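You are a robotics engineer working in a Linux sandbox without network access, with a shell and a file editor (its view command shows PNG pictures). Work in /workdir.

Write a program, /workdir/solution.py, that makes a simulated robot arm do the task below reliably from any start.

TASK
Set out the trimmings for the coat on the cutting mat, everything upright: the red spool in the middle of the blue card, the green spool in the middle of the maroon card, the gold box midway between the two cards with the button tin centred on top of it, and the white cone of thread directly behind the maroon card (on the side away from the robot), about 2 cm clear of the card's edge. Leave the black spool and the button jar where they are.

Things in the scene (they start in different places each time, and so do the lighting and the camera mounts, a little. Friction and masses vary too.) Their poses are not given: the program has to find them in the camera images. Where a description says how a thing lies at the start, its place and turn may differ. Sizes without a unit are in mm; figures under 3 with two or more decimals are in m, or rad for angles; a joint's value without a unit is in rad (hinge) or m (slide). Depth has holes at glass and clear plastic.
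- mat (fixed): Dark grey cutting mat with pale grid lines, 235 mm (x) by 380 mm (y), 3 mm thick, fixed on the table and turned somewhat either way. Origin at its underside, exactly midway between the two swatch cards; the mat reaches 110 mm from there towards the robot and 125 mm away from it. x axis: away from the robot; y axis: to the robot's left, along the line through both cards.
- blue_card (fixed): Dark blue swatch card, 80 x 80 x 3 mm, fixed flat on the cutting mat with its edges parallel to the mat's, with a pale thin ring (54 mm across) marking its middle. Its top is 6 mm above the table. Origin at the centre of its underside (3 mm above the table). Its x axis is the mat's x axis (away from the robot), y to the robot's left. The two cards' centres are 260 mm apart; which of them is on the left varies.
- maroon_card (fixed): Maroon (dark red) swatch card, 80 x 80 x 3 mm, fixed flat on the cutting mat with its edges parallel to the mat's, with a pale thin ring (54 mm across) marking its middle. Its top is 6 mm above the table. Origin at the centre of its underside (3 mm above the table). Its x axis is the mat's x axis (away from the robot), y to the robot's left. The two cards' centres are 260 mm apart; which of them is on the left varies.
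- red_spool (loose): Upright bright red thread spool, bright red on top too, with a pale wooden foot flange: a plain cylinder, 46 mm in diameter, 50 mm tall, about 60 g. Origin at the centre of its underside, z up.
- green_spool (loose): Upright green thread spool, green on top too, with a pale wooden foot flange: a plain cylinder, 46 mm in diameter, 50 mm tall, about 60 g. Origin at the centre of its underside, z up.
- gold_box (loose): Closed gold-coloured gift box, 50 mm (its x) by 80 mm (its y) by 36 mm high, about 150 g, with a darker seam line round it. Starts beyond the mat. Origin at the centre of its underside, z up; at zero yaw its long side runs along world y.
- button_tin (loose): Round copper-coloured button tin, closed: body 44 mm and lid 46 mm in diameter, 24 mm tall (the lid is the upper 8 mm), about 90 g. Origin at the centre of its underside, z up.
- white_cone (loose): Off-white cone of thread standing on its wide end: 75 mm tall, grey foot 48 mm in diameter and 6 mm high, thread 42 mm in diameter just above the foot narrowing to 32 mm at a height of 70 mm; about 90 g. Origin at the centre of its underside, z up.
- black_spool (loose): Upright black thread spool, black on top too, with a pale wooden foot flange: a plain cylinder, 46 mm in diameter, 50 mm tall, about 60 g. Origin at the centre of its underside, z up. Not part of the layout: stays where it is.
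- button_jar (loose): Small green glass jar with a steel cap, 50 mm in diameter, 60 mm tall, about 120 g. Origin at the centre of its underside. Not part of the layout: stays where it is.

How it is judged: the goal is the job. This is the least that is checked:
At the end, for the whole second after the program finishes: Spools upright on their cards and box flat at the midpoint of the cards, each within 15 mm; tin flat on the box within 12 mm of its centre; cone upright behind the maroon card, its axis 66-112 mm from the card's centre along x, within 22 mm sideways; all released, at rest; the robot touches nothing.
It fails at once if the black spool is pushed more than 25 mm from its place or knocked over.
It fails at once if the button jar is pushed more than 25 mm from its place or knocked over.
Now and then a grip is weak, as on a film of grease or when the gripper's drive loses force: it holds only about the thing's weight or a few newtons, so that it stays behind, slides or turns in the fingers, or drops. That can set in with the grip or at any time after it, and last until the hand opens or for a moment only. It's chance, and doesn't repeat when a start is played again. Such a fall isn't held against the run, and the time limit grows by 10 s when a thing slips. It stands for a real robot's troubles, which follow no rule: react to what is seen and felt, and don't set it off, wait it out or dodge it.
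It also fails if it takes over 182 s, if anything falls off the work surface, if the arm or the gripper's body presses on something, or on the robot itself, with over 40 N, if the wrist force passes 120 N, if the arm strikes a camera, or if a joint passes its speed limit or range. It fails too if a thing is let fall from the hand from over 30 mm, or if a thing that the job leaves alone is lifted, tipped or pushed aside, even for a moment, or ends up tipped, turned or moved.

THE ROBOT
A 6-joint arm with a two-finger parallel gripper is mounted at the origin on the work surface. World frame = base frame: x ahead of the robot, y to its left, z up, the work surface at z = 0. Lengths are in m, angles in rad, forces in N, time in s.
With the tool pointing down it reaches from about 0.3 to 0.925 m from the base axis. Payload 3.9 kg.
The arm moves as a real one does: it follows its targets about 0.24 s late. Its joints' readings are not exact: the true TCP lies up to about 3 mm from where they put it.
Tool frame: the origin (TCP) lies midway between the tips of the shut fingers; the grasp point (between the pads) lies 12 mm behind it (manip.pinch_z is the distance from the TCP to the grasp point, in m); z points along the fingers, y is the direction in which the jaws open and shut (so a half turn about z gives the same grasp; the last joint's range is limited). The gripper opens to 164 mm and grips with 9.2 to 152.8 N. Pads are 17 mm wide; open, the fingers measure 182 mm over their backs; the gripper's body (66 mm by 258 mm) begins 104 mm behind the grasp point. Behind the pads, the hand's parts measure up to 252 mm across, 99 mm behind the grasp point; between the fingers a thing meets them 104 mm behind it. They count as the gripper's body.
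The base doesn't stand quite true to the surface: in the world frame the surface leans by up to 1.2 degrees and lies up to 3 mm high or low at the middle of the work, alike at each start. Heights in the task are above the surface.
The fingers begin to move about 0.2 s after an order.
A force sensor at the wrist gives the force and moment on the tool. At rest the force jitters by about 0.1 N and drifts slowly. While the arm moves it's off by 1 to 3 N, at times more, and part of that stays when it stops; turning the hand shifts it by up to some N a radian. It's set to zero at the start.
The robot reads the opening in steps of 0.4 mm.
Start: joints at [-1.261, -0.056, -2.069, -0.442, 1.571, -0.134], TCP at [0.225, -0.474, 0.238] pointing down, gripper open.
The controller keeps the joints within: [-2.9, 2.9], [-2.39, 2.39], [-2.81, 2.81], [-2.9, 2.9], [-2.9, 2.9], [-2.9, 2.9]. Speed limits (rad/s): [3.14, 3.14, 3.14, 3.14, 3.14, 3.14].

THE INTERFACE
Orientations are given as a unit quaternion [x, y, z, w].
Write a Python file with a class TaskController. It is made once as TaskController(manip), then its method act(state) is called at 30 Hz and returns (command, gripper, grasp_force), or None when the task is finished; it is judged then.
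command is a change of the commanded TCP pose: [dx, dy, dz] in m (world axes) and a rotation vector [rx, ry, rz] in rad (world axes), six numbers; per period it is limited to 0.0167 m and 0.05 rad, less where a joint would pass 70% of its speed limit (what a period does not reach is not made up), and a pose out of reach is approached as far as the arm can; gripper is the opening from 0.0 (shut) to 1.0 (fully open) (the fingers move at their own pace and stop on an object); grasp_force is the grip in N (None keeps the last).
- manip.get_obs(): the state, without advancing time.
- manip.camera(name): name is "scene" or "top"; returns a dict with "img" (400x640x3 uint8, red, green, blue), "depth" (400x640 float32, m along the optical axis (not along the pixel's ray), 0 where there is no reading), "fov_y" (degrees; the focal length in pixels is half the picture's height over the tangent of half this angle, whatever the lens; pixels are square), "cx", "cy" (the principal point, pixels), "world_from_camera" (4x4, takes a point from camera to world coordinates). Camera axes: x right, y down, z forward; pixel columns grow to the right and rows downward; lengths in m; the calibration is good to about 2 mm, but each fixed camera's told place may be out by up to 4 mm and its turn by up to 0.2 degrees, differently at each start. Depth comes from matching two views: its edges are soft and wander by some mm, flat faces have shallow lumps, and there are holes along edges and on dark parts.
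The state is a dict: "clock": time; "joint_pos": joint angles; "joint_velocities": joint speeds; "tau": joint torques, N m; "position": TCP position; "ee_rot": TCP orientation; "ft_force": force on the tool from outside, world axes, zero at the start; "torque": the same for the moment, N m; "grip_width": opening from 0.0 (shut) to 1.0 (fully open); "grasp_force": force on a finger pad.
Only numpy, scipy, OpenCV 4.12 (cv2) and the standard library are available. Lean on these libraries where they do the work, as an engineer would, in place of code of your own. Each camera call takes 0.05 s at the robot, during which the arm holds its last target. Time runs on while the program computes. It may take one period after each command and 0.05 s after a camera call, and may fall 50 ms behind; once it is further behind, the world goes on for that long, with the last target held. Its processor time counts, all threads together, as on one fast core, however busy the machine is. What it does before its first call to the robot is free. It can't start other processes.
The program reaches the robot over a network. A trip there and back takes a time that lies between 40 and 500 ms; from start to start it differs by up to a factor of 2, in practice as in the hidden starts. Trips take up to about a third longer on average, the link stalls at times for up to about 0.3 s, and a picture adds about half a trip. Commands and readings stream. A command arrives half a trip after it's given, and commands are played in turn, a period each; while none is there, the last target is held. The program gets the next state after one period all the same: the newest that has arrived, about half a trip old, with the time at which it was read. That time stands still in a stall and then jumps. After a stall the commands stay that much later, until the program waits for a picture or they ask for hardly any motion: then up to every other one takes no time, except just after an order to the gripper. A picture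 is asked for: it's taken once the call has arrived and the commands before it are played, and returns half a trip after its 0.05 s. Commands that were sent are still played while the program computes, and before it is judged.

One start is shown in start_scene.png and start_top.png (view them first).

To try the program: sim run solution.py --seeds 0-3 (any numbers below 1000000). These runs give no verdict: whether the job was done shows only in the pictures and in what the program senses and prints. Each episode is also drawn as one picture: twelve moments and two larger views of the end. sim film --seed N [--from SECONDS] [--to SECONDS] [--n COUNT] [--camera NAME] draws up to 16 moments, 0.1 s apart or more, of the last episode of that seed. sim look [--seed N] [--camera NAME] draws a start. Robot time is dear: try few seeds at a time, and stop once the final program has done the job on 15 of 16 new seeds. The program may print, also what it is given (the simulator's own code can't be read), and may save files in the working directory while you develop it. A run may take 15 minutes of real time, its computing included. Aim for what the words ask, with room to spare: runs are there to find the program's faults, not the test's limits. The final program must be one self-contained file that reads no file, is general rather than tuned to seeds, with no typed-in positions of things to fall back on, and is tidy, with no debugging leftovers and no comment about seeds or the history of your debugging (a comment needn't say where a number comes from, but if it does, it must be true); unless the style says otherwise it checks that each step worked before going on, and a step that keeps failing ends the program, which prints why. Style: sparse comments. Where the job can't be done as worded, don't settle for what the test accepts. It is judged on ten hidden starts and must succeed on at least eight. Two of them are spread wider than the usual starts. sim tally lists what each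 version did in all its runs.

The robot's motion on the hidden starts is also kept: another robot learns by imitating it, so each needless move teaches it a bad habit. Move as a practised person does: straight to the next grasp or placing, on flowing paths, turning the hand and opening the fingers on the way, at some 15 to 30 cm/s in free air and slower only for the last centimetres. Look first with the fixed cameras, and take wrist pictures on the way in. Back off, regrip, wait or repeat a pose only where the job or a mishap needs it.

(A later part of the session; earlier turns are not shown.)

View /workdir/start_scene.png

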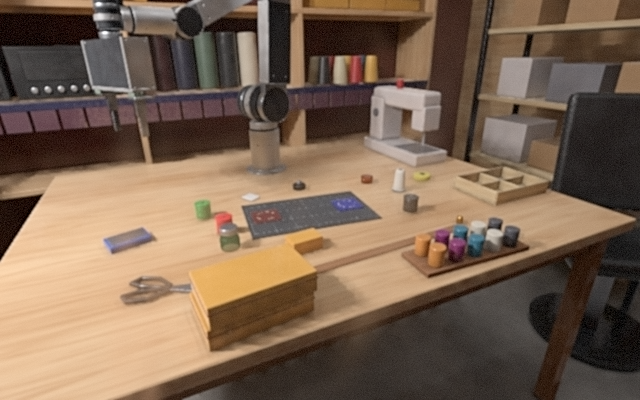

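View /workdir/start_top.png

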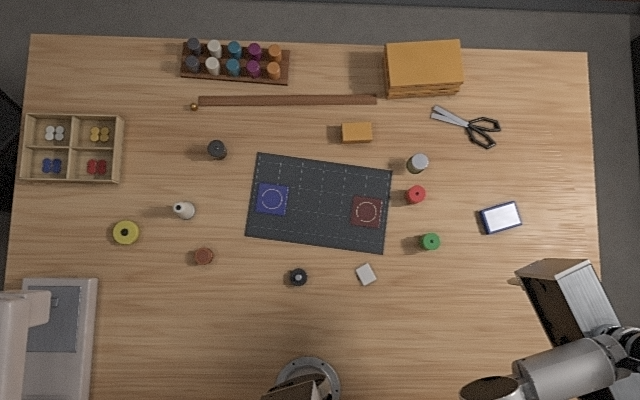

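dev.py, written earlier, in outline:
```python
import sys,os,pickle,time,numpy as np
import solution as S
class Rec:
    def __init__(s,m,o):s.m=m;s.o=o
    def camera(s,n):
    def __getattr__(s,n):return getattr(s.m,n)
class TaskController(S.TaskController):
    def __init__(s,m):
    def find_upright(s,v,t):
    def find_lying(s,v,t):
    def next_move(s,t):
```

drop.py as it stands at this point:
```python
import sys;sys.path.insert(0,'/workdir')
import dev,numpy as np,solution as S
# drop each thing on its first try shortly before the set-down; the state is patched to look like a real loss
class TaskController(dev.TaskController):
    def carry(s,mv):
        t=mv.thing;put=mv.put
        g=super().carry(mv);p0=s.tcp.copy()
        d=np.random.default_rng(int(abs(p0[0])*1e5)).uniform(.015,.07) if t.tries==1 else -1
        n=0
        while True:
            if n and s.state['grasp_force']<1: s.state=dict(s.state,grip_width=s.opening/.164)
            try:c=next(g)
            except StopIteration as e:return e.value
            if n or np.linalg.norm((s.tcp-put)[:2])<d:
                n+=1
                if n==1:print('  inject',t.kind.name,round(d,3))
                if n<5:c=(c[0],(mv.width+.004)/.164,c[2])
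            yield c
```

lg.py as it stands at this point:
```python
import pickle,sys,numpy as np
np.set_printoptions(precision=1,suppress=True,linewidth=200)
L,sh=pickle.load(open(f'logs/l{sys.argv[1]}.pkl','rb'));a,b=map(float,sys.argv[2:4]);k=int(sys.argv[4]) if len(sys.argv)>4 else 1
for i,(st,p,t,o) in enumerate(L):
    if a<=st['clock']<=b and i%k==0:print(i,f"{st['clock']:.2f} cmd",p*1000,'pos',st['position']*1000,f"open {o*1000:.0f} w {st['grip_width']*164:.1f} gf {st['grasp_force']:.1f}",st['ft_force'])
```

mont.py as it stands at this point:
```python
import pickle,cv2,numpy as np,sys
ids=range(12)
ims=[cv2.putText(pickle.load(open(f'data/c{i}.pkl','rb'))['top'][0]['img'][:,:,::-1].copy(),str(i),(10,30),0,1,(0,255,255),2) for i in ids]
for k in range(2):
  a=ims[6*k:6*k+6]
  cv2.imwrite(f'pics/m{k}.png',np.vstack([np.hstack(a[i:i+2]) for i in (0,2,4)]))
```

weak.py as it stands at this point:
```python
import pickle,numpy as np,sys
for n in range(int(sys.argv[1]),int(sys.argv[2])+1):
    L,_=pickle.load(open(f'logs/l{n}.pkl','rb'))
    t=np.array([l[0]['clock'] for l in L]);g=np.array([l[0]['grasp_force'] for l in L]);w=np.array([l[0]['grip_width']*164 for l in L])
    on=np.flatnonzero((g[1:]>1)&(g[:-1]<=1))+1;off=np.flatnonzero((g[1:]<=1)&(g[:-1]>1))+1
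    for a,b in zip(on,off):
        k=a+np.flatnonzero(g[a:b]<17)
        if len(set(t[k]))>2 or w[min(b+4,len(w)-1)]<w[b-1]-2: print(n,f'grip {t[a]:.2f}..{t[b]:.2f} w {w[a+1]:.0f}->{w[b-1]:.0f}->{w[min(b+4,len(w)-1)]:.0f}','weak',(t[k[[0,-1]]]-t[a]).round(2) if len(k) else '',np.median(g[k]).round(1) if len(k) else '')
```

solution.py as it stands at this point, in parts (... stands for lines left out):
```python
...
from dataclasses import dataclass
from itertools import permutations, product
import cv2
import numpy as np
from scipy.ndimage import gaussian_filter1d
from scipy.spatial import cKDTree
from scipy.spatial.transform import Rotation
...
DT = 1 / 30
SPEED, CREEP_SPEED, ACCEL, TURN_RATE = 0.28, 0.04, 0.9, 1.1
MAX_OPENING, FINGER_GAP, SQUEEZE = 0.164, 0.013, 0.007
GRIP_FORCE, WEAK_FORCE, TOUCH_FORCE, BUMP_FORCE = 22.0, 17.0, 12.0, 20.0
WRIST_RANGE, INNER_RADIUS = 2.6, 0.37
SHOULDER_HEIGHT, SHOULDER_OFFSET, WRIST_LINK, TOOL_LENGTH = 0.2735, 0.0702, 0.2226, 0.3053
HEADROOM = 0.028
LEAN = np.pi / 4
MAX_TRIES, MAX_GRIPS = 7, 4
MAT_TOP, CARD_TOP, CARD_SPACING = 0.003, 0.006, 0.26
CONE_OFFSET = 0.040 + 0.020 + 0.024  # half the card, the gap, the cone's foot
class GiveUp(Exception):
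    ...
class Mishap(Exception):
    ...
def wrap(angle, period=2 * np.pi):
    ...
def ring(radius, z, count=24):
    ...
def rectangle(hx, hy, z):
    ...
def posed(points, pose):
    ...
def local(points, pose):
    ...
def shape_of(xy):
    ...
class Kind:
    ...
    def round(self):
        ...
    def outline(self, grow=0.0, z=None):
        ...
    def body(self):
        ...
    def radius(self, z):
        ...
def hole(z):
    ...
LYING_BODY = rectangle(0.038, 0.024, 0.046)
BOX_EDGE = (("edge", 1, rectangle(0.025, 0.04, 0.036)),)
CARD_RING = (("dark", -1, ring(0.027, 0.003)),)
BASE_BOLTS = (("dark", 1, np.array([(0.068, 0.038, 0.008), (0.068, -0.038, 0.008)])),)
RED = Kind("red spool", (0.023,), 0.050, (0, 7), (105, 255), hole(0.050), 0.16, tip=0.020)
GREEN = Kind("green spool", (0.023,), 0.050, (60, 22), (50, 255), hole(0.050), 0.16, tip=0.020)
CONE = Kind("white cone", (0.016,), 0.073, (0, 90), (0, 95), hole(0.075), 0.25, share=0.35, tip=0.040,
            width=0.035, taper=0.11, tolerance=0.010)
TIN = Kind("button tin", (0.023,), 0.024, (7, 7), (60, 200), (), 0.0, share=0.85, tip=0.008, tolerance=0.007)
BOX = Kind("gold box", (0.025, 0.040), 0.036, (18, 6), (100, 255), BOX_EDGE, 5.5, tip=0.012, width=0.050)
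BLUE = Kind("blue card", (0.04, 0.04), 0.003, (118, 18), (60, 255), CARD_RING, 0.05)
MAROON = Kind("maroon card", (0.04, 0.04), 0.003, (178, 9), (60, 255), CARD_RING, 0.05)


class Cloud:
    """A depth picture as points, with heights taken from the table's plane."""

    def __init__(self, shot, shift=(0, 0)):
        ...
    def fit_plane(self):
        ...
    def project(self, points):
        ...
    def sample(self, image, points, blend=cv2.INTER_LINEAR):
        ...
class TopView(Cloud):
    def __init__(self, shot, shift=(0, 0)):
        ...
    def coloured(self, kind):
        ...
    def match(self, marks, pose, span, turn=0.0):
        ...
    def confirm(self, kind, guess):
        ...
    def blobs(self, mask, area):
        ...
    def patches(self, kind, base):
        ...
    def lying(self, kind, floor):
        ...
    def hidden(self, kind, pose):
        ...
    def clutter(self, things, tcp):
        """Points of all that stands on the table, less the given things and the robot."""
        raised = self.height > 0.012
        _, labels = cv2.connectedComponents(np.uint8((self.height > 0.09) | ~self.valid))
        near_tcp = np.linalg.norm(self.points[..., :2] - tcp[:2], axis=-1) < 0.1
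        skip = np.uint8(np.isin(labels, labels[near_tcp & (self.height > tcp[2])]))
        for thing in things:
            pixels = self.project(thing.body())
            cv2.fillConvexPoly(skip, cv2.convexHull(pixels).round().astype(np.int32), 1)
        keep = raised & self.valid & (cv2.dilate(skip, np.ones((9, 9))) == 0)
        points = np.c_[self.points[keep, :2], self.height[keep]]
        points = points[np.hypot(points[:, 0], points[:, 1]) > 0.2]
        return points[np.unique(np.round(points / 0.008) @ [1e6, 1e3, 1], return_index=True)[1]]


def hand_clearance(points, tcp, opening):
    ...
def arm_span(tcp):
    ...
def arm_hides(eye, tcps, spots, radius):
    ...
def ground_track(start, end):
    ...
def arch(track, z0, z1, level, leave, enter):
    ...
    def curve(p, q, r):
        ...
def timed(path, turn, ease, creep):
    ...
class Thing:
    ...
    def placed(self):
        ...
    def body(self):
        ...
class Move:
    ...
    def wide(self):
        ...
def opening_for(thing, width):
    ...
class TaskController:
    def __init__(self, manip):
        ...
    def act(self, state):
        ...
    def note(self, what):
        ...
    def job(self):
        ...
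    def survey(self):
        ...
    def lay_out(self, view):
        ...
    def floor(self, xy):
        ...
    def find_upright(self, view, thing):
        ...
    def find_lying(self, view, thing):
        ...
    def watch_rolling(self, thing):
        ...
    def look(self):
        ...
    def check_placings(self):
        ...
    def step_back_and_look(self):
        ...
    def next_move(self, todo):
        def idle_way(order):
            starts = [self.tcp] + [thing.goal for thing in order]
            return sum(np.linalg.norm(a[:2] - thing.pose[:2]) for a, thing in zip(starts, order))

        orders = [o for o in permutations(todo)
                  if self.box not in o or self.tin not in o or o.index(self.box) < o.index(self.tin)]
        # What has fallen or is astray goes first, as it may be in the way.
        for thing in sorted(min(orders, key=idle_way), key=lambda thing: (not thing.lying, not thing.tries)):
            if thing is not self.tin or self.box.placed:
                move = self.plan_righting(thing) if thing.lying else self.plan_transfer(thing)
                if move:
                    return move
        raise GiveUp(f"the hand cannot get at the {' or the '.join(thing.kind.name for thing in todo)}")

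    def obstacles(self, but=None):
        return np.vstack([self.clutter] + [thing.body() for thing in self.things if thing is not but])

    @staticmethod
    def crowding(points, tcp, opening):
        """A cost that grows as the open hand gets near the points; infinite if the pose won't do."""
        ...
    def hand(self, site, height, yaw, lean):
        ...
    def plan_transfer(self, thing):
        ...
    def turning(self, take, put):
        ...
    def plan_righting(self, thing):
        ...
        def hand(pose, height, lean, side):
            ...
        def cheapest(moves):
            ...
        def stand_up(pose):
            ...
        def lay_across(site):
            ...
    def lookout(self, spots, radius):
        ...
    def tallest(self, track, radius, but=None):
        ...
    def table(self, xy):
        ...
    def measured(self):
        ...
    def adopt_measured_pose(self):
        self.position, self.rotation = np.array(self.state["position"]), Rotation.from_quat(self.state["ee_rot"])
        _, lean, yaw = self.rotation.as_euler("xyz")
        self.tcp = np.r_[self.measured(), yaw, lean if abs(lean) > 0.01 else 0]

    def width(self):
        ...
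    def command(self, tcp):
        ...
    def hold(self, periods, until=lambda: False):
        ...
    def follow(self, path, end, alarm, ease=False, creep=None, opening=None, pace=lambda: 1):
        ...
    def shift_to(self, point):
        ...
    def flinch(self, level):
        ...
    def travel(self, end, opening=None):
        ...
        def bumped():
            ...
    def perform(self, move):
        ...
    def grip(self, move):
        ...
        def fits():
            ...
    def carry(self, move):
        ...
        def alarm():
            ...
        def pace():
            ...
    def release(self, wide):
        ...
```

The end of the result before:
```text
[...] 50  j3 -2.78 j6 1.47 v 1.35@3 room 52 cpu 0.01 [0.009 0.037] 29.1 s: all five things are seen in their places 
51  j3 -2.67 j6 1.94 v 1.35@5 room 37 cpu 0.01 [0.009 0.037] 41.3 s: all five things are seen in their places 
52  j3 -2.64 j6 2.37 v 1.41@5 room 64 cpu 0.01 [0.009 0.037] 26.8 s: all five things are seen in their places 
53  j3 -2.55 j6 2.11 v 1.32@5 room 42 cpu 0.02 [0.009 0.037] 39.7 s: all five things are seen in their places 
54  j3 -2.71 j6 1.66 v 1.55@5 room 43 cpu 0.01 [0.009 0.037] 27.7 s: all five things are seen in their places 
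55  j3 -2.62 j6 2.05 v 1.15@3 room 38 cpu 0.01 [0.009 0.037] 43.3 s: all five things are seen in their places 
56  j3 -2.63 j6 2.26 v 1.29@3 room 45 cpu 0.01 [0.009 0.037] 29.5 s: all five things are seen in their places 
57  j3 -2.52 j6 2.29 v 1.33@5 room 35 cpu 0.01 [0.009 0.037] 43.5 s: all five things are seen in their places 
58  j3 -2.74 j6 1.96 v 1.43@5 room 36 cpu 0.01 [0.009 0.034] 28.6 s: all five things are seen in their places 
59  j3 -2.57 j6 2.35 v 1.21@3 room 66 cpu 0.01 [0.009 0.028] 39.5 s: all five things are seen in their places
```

```bash
cd /workdir; python3 - <<'E'
s=open('solution.py').read()
a='''        self.tcp = np.r_[self.measured(), yaw, lean if'''
assert a in s
s=s.replace(a,'''        bearing = np.arctan2(self.position[1], self.position[0])
        self.tcp = np.r_[self.measured(), bearing + wrap(yaw - bearing), lean if''')
open('solution.py','w').write(s)
E
cat > low.py <<'E'
import sys;sys.path.insert(0,'/workdir')
import dev,numpy as np,solution as S
class TaskController(dev.TaskController):
    def carry(s,mv):
        if mv.thing.tries==1 and not hasattr(mv,'x'):
            mv.x=1;mv.put[2]-=.018 if mv.thing.kind in(S.RED,S.GREEN,S.CONE) else .007
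        return (yield from super().carry(mv))
E
sim run drop.py --seeds 13 | grep -v " see .* True"; sim run low.py --seeds 14
```

```text
seed 13: ran (75.28 s, 0.19 s of it while the program computed)
  peaks (forces smoothed over 0.04 s; joint_speed as a share of its limit): {'wrist_N': 21.88, 'joint_speed': 0.48}
  printed:
    0.0 go green spool [ 0.581 -0.334  0.02 ] [-65.   0. -65.   0.] [0.499 0.137 0.026]
      inject green spool 0.04
    6.5 s: the green spool slipped out of the fingers
    7.4 go green spool [0.522 0.111 0.026] [-65.   0. -65.   0.] [0.499 0.137 0.026]
    12.0 go red spool [0.409 0.329 0.02 ] [-110.    0. -110.    0.] [ 0.481 -0.122  0.026]
      inject red spool 0.05
    17.6 s: the red spool slipped out of the fingers
    18.5 see red spool False [-9.5 68.7 -3. ] 
       lying red spool True [ 0.391 -0.073  0.003] 119.0
       lying red spool True [ 0.391 -0.074  0.003] 120.0
    19.5 go red spool [ 0.391 -0.074  0.016] [ -60.    0. -104.    0.] [ 0.486 -0.119  0.02 ]
    26.9 see red spool False [4.7 3.6 0. ] 
       lying red spool True [ 0.486 -0.117  0.006] 77.0
       lying red spool True [ 0.486 -0.116  0.006] 77.0
    28.0 go red spool [ 0.484 -0.124  0.023] [-103.  -45. -103.   45.] [ 0.488 -0.108  0.024]
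    35.5 go gold box [0.674 0.029 0.012] [-99.   0. -94.   0.] [0.49  0.007 0.015]
      inject gold box 0.047
    40.4 s: the gold box slipped out of the fingers
    41.5 go gold box [0.544 0.008 0.015] [-94.   0. -94.   0.] [0.49  0.007 0.015]
    46.3 go red spool [ 0.488 -0.109  0.026] [-94.   0. -94.   0.] [ 0.481 -0.122  0.026]
    50.9 go white cone [0.474 0.366 0.04 ] [-94.   0. -94.   0.] [0.583 0.131 0.043]
      inject white cone 0.062
    56.5 s: the white cone slipped out of the fingers
    57.7 go white cone [0.591 0.163 0.043] [-94.   0. -94.   0.] [0.583 0.131 0.043]
    62.8 go button tin [0.591 0.283 0.008] [-94.   0. -94.   0.] [0.49  0.008 0.047]
      inject button tin 0.061
    67.6 s: the button tin slipped out of the fingers
    68.6 go green spool [0.495 0.148 0.026] [-79.   0. -79.   0.] [0.499 0.137 0.026]
    Stopped: the hand cannot get at the button tin.
    log 15 shift [-0.001  -0.0005]
seed 13 drawn, picture: /workdir/pics/film_30_13.png
1 run
seed 14: ran (35.91 s, 0.13 s of it while the program computed)
  peaks (forces smoothed over 0.04 s; joint_speed as a share of its limit): {'wrist_N': 59.97, 'joint_speed': 0.35}
  printed:
    0.0 go white cone [ 0.381 -0.31   0.04 ] [-65.   0. -65.   0.] [ 0.581 -0.149  0.043]
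    6.9 go gold box [ 0.689 -0.019  0.012] [-28.   0.   6.   0.] [ 0.483 -0.028  0.015]
    9.0 see white cone True [1.7 6.3 0. ] 
    12.5 go red spool [0.308 0.342 0.02 ] [6. 0. 6. 0.] [0.469 0.102 0.026]
    15.2 see gold box True [3.5 0.5 0. ] 1
    19.8 go green spool [0.514 0.293 0.02 ] [6. 0. 6. 0.] [ 0.497 -0.158  0.026]
    21.7 see red spool True [-5.4  1.4  0. ] 
    27.1 go button tin [ 0.543 -0.283  0.008] [21.  0. 21.  0.] [ 0.487 -0.028  0.047]
    34.1 see red spool True [-6.2  1.4  0. ] 
    34.1 see green spool True [-3.1  1.6  0. ] 
    34.1 see white cone True [1.9 6.4 0. ] 
    34.1 see gold box True [2.5 0.5 0. ] 0
    34.1 see button tin True [4.  2.2 0. ] 
    34.1 s: all five things are seen in their places
    log 16 shift [ 0.0055 -0.0025]
seed 14 drawn, picture: /workdir/pics/film_31_14.png
1 run
```

View /workdir/pics/film_30_13.png

```bash
cd /workdir; python3 lg.py 16 5.6 7.2 3; python3 lg.py 16 11.3 12.6 3
```

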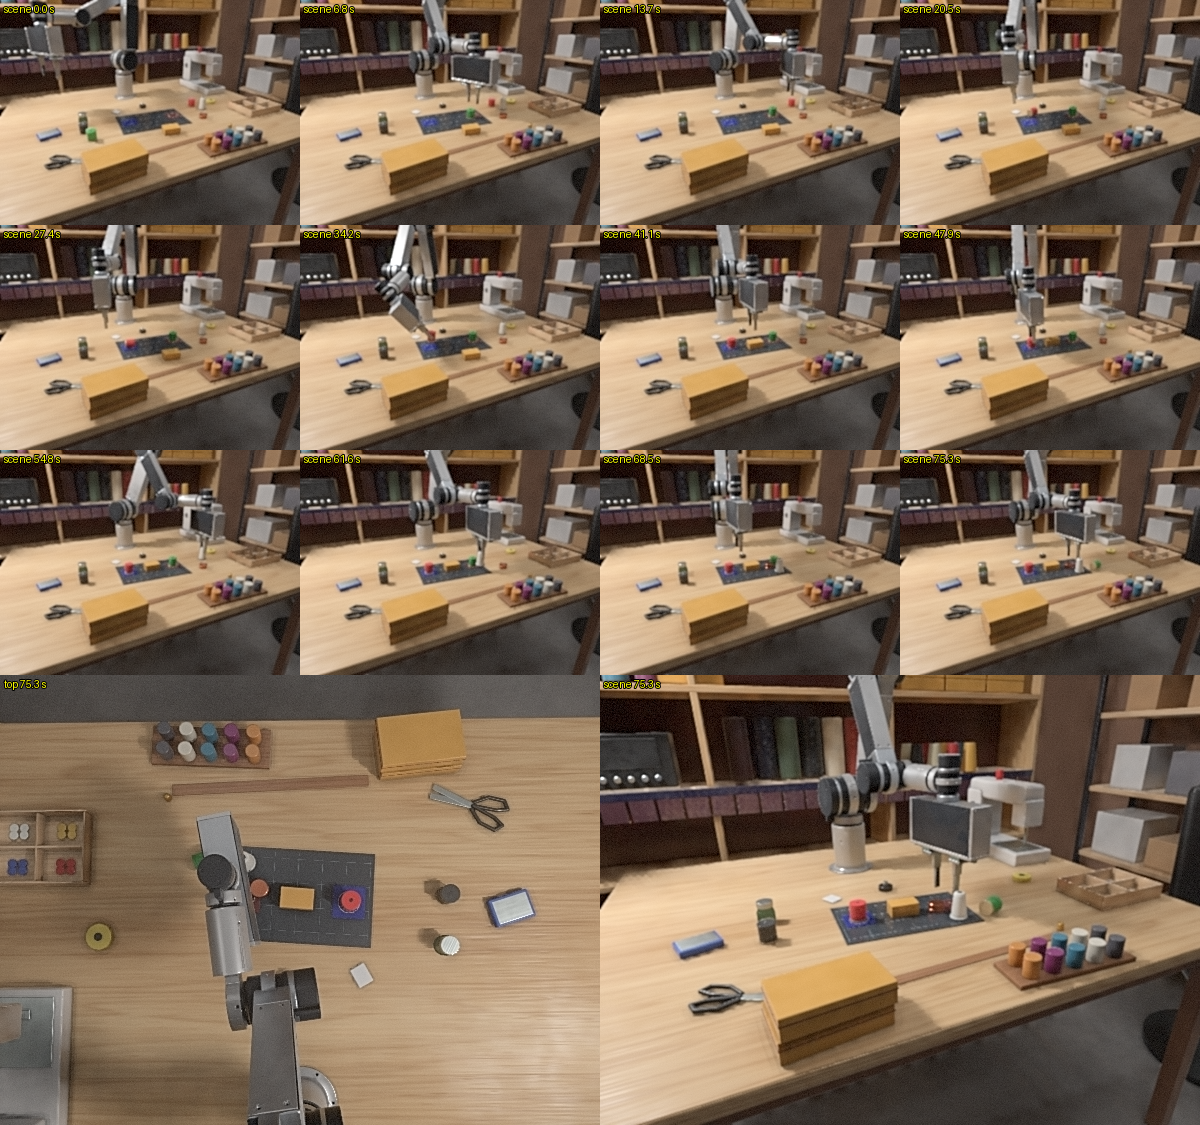

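```text
147 5.61 cmd [ 580.8 -149.    46.8] pos [ 581.4 -150.    67.2] open 28 w 35.0 gf 21.9 [ 0.5 -0.2 -1.6]
150 5.69 cmd [ 580.8 -149.    42.8] pos [ 581.2 -149.7   63.6] open 28 w 35.0 gf 21.9 [ 0.1 -0.3 -1.1]
153 5.80 cmd [ 580.8 -149.    38.8] pos [ 581.1 -149.5   59.1] open 28 w 35.0 gf 21.9 [-0.3 -0.1 -0.8]
156 5.92 cmd [ 580.8 -149.    34.8] pos [ 581.  -149.4   54.3] open 28 w 35.0 gf 21.9 [-0.4  0.4 -1.3]
159 6.02 cmd [ 580.8 -149.    30.8] pos [ 581.  -149.3   50.2] open 28 w 35.0 gf 21.9 [-0.6 -0.3 -0.5]
162 6.12 cmd [ 580.8 -149.    26.8] pos [ 580.9 -149.3   46.2] open 28 w 35.0 gf 21.9 [-0.4  0.2 -1.5]
165 6.22 cmd [ 580.8 -149.    24.1] pos [ 580.9 -149.3   42.2] open 28 w 35.0 gf 21.9 [ 0.4  0.3 -1.2]
168 6.32 cmd [ 580.8 -149.    34.4] pos [ 583.6 -150.3   41.2] open 28 w 35.0 gf 23.8 [-11.3   4.5  41.3]
171 6.42 cmd [ 580.8 -149.    41.3] pos [ 586.4 -151.4   40.4] open 61 w 35.0 gf 24.4 [-15.8   4.4  57.1]
174 6.50 cmd [ 580.8 -149.    41.3] pos [ 586.9 -152.4   38.1] open 61 w 35.4 gf 24.4 [-15.3   0.7  57.8]
177 6.61 cmd [ 580.8 -149.    41.3] pos [ 587.2 -153.    36. ] open 61 w 35.8 gf 24.3 [-13.6  -1.   54.9]
180 6.72 cmd [ 580.8 -149.    41.3] pos [ 585.1 -151.5   36.4] open 61 w 35.8 gf 22.4 [ 3.1 -1.3 10.8]
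183 6.80 cmd [ 580.8 -149.    41.3] pos [ 581.8 -149.8   36.7] open 61 w 35.8 gf 21.9 [-0.3 -0.1 -2.8]
186 6.90 cmd [ 580.8 -149.    41.3] pos [ 580.5 -149.2   38.3] open 61 w 41.0 gf 0.0 [-0.4  0.2 -0.4]
189 7.00 cmd [ 580.8 -149.    43.9] pos [ 580.1 -149.    39.6] open 61 w 54.5 gf 0.0 [-0.5  0.3  0.1]
192 7.11 cmd [ 580.8 -149.    54.3] pos [ 580.1 -148.9   40.4] open 61 w 60.5 gf 0.0 [-0.4  0.1 -0.4]
309 11.33 cmd [483.1 -28.1  25.3] pos [492.3 -27.6  45.6] open 73 w 80.0 gf 22.0 [-0.8  0.2 -1. ]
312 11.40 cmd [483.1 -28.1  21.3] pos [488.9 -27.9  43.4] open 73 w 80.0 gf 22.0 [-0.6  0.3 -0.8]
315 11.54 cmd [483.1 -28.1  17.3] pos [485.1 -28.2  37.5] open 73 w 80.0 gf 22.0 [-1.  -0.6 -1.7]
318 11.64 cmd [483.1 -28.1  13.3] pos [484.1 -28.3  33.3] open 73 w 80.0 gf 22.0 [ 0.1  0.6 -1.8]
321 11.75 cmd [483.1 -28.1   9.4] pos [483.6 -28.3  28.9] open 73 w 80.0 gf 22.0 [-0.1 -0.4 -1.6]
324 11.85 cmd [483.1 -28.1   7.5] pos [483.4 -28.4  25. ] open 73 w 80.0 gf 22.0 [ 0.4  0.4 -2.3]
327 11.93 cmd [483.1 -28.1   7.4] pos [483.3 -28.4  22. ] open 106 w 80.0 gf 22.0 [ 0.2  0.6 -2.1]
330 12.05 cmd [483.1 -28.1   7.4] pos [483.2 -28.3  16.9] open 106 w 80.0 gf 22.0 [-0.   0.4 -1.7]
333 12.14 cmd [483.1 -28.1   7.4] pos [485.9 -28.6  15.6] open 106 w 80.0 gf 22.0 [-9.2  3.4 39.3]
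336 12.25 cmd [483.1 -28.1   7.4] pos [488.1 -28.8  14.5] open 106 w 80.0 gf 22.0 [-10.7   4.6  48.2]
339 12.32 cmd [483.1 -28.1   7.4] pos [488.6 -28.7  13.7] open 106 w 80.0 gf 22.0 [-8.8  4.3 47.6]
342 12.45 cmd [483.1 -28.1   7.4] pos [484.8 -28.2   9.6] open 106 w 85.9 gf 0.0 [-1.1  0.5 -2.1]
345 12.54 cmd [483.1 -28.1  10.1] pos [483.5 -28.    8.2] open 106 w 98.3 gf 0.0 [ 0.3 -0.1 -0.5]
```

```bash
cd /workdir; python3 - <<'E'
s=open('solution.py').read()
def rep(a,b,n=1):
    global s
    assert s.count(a)==n,(a,s.count(a))
    s=s.replace(a,b)
rep('''            if thing is not self.tin or self.box.placed:
                move = self.plan_righting(thing) if thing.lying else self.plan_transfer(thing)
                if move:
                    return move
''','''            if thing.lying and (move := self.plan_righting(thing)):
                return move
            if not thing.lying and self.place_is_ready(thing) and (move := self.plan_transfer(thing)):
                return move
''')
rep('''    def obstacles(self''','''    def place_is_ready(self, thing):
        kind = thing.kind
        x, y, z = local(np.vstack([other.body() for other in self.things if other is not thing]), thing.goal).T
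        gap = np.hypot(x, y) - kind.radius(0) if kind.round else np.maximum(abs(x) - kind.top[0], abs(y) - kind.top[1])
        taken = (gap < 0.004) & (z > 0.004) & (z < max(kind.height - 0.004, 0.046 * kind.round))
        return not taken.any() and (thing is not self.tin or self.box.placed)

    def obstacles(self''')
rep("        raised = self.height > 0.012\n","        low = cv2.morphologyEx(np.uint8(self.height > 0.012), cv2.MORPH_OPEN, np.ones((3, 3)))\n        raised = (low > 0) | (self.height > 0.02)\n")
rep("(178, 9), (60, 255)","(178, 9), (45, 255)")
open('solution.py','w').write(s)
E
cat > stress.py <<'E'
import pickle,numpy as np,solution as S,collections
sets=[]
for i in range(12):
    D=pickle.load(open(f'data/c{i}.pkl','rb'));sets.append(({k:D[k][1] for k in('top','scene')},D['st']))
for n in(13,15,16):
    L,sh=pickle.load(open(f'logs/l{n}.pkl','rb'));sets.append(({sh[0][1]:sh[0][2],sh[1][1]:sh[1][2]},L[0][0]))
class M:
    pinch_z=.0115
    def __init__(s,D):s.D=D
    def camera(s,n):return s.D[n]
def run(D,st):
    c=S.TaskController(M(D));c.state=st;c.survey();return np.array([t.pose[:2] for t in c.things]+[t.goal[:2] for t in c.things])-c.shift,c.shift
V={'dark':([.55]*3,0),'bright':([1.35]*3,0),'warm':([1.1,1,.88],0),'cool':([.9,1,1.12],0),'green':([.95,1.06,.95],0),'pink':([1.05,.94,1.05],0),'glare':([.9]*3,35)}
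for k,(g,o) in V.items():
    out=[]
    for i,(D,st) in enumerate(sets):
        a,sa=run(D,st);E=dict(D,top=dict(D['top'],img=np.clip(D['top']['img']*np.array(g)+o,0,255).astype('u1')))
        try:
            b,sb=run(E,st);e=max(abs(a-b).max(),abs(sa-sb).max())
            if e>.002:out.append((i,round(e*1000,1)))
        except S.GiveUp as x:out.append((i,str(x)[15:]))
    print(k,out)
E
python3 stress.py
```

```text
dark []
bright [(1, np.float64(3.3))]
warm [(1, np.float64(2.8)), (4, 'two cards'), (7, 'two cards'), (9, 'two cards'), (13, 'two cards')]
cool [(0, 'two cards'), (1, 'two cards'), (4, 'two cards'), (5, 'two cards'), (6, 'two cards'), (8, 'two cards'), (12, 'two cards'), (13, 'gold box'), (14, 'two cards')]
green [(0, 'two cards'), (1, 'two cards'), (2, 'two cards'), (3, 'two cards'), (4, 'two cards'), (5, 'two cards'), (6, 'two cards'), (7, 'two cards'), (8, 'two cards'), (9, 'two cards'), (10, 'two cards'), (11, 'two cards'), (12, 'two cards'), (13, 'two cards'), (14, 'two cards')]
pink [(1, np.float64(3.3)), (7, 'two cards'), (9, 'two cards'), (13, 'two cards')]
glare [(7, 'two cards'), (13, 'two cards')]
```

```bash
cd /workdir; cat > t9.py <<'E'
exec(open('stress.py').read().split("V={")[0])
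np.set_printoptions(precision=2,suppress=True,linewidth=200)
import cv2
for D,st in sets:
    c=S.TaskController(M(D));c.state=st;c.survey();v=S.TopView(D['top'],c.shift);img=D['top']['img'].astype('f4')
    flat=(abs(v.height)<.008)&v.valid&(np.hypot(v.points[...,0]-.5,v.points[...,1])<.4)
    w=np.median(img[flat],0);g=img.mean(2);m=np.median(img[flat&(g<.6*w.mean())],0)
    cs=[np.median(v.sample(img,S.posed(S.rectangle(.033,.033,0),k))[0],0) for k in c.cards]
    hs=[cv2.cvtColor(x.astype('u1')[None,None],cv2.COLOR_RGB2HSV)[0,0] for x in cs]
    print(w/w[1],w[1],m/m[1],m[1],cs[1]/cs[1][1],*hs)
E
python3 t9.py
```

```text
[1.25 1.   0.79] 136.0 [1.   1.   1.03] 75.0 [1.43 1.   0.98] [118 109 126] [  2  83 102]
[1.23 1.   0.76] 116.0 [1.02 1.   1.04] 55.0 [1.57 1.   0.97] [119 113 104] [ 1 97 76]
[1.2  1.   0.76] 144.0 [1.   1.   1.01] 74.0 [1.42 1.   0.96] [119  99 118] [ 3 84 97]
[1.24 1.   0.77] 127.0 [1.01 1.   1.01] 71.0 [1.39 1.   0.97] [119 105 122] [ 2 76 97]
[1.21 1.   0.77] 134.0 [0.99 1.   1.03] 71.0 [1.38 1.   0.97] [118 114 121] [ 3 78 95]
[1.24 1.   0.77] 135.0 [1.   1.   1.03] 70.0 [1.46 1.   1.  ] [119 114 121] [ 0 82 93]
[1.18 1.   0.79] 117.0 [0.98 1.   1.02] 59.0 [1.51 1.   0.97] [118 123 108] [ 1 90 68]
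[1.23 1.   0.79] 121.0 [1.06 1.   0.98] 65.0 [1.41 1.   0.95] [122  80  99] [ 3 83 89]
[1.23 1.   0.78] 121.0 [1.   1.   1.02] 57.0 [1.49 1.   0.95] [119 109  94] [ 2 92 78]
[1.25 1.   0.75] 114.0 [1.05 1.   0.98] 62.0 [1.43 1.   0.94] [120  95 102] [ 3 88 84]
[1.25 1.   0.77] 130.0 [1.02 1.   1.03] 59.0 [1.49 1.   0.95] [119 109  82] [  2  92 105]
[1.26 1.   0.76] 130.0 [1.01 1.   1.03] 68.0 [1.46 1.   0.96] [118 112 100] [  2  89 106]
[1.23 1.   0.78] 132.0 [1.   1.   1.03] 75.0 [1.46 1.   0.98] [119 102 125] [  1  83 105]
[1.21 1.   0.77] 126.0 [1.07 1.   1.  ] 58.0 [1.43 1.   0.93] [122  81  79] [ 4 88 81]
[1.21 1.   0.78] 117.0 [1.   1.   1.04] 50.0 [1.46 1.   0.95] [119 123  83] [ 3 91 73]
```

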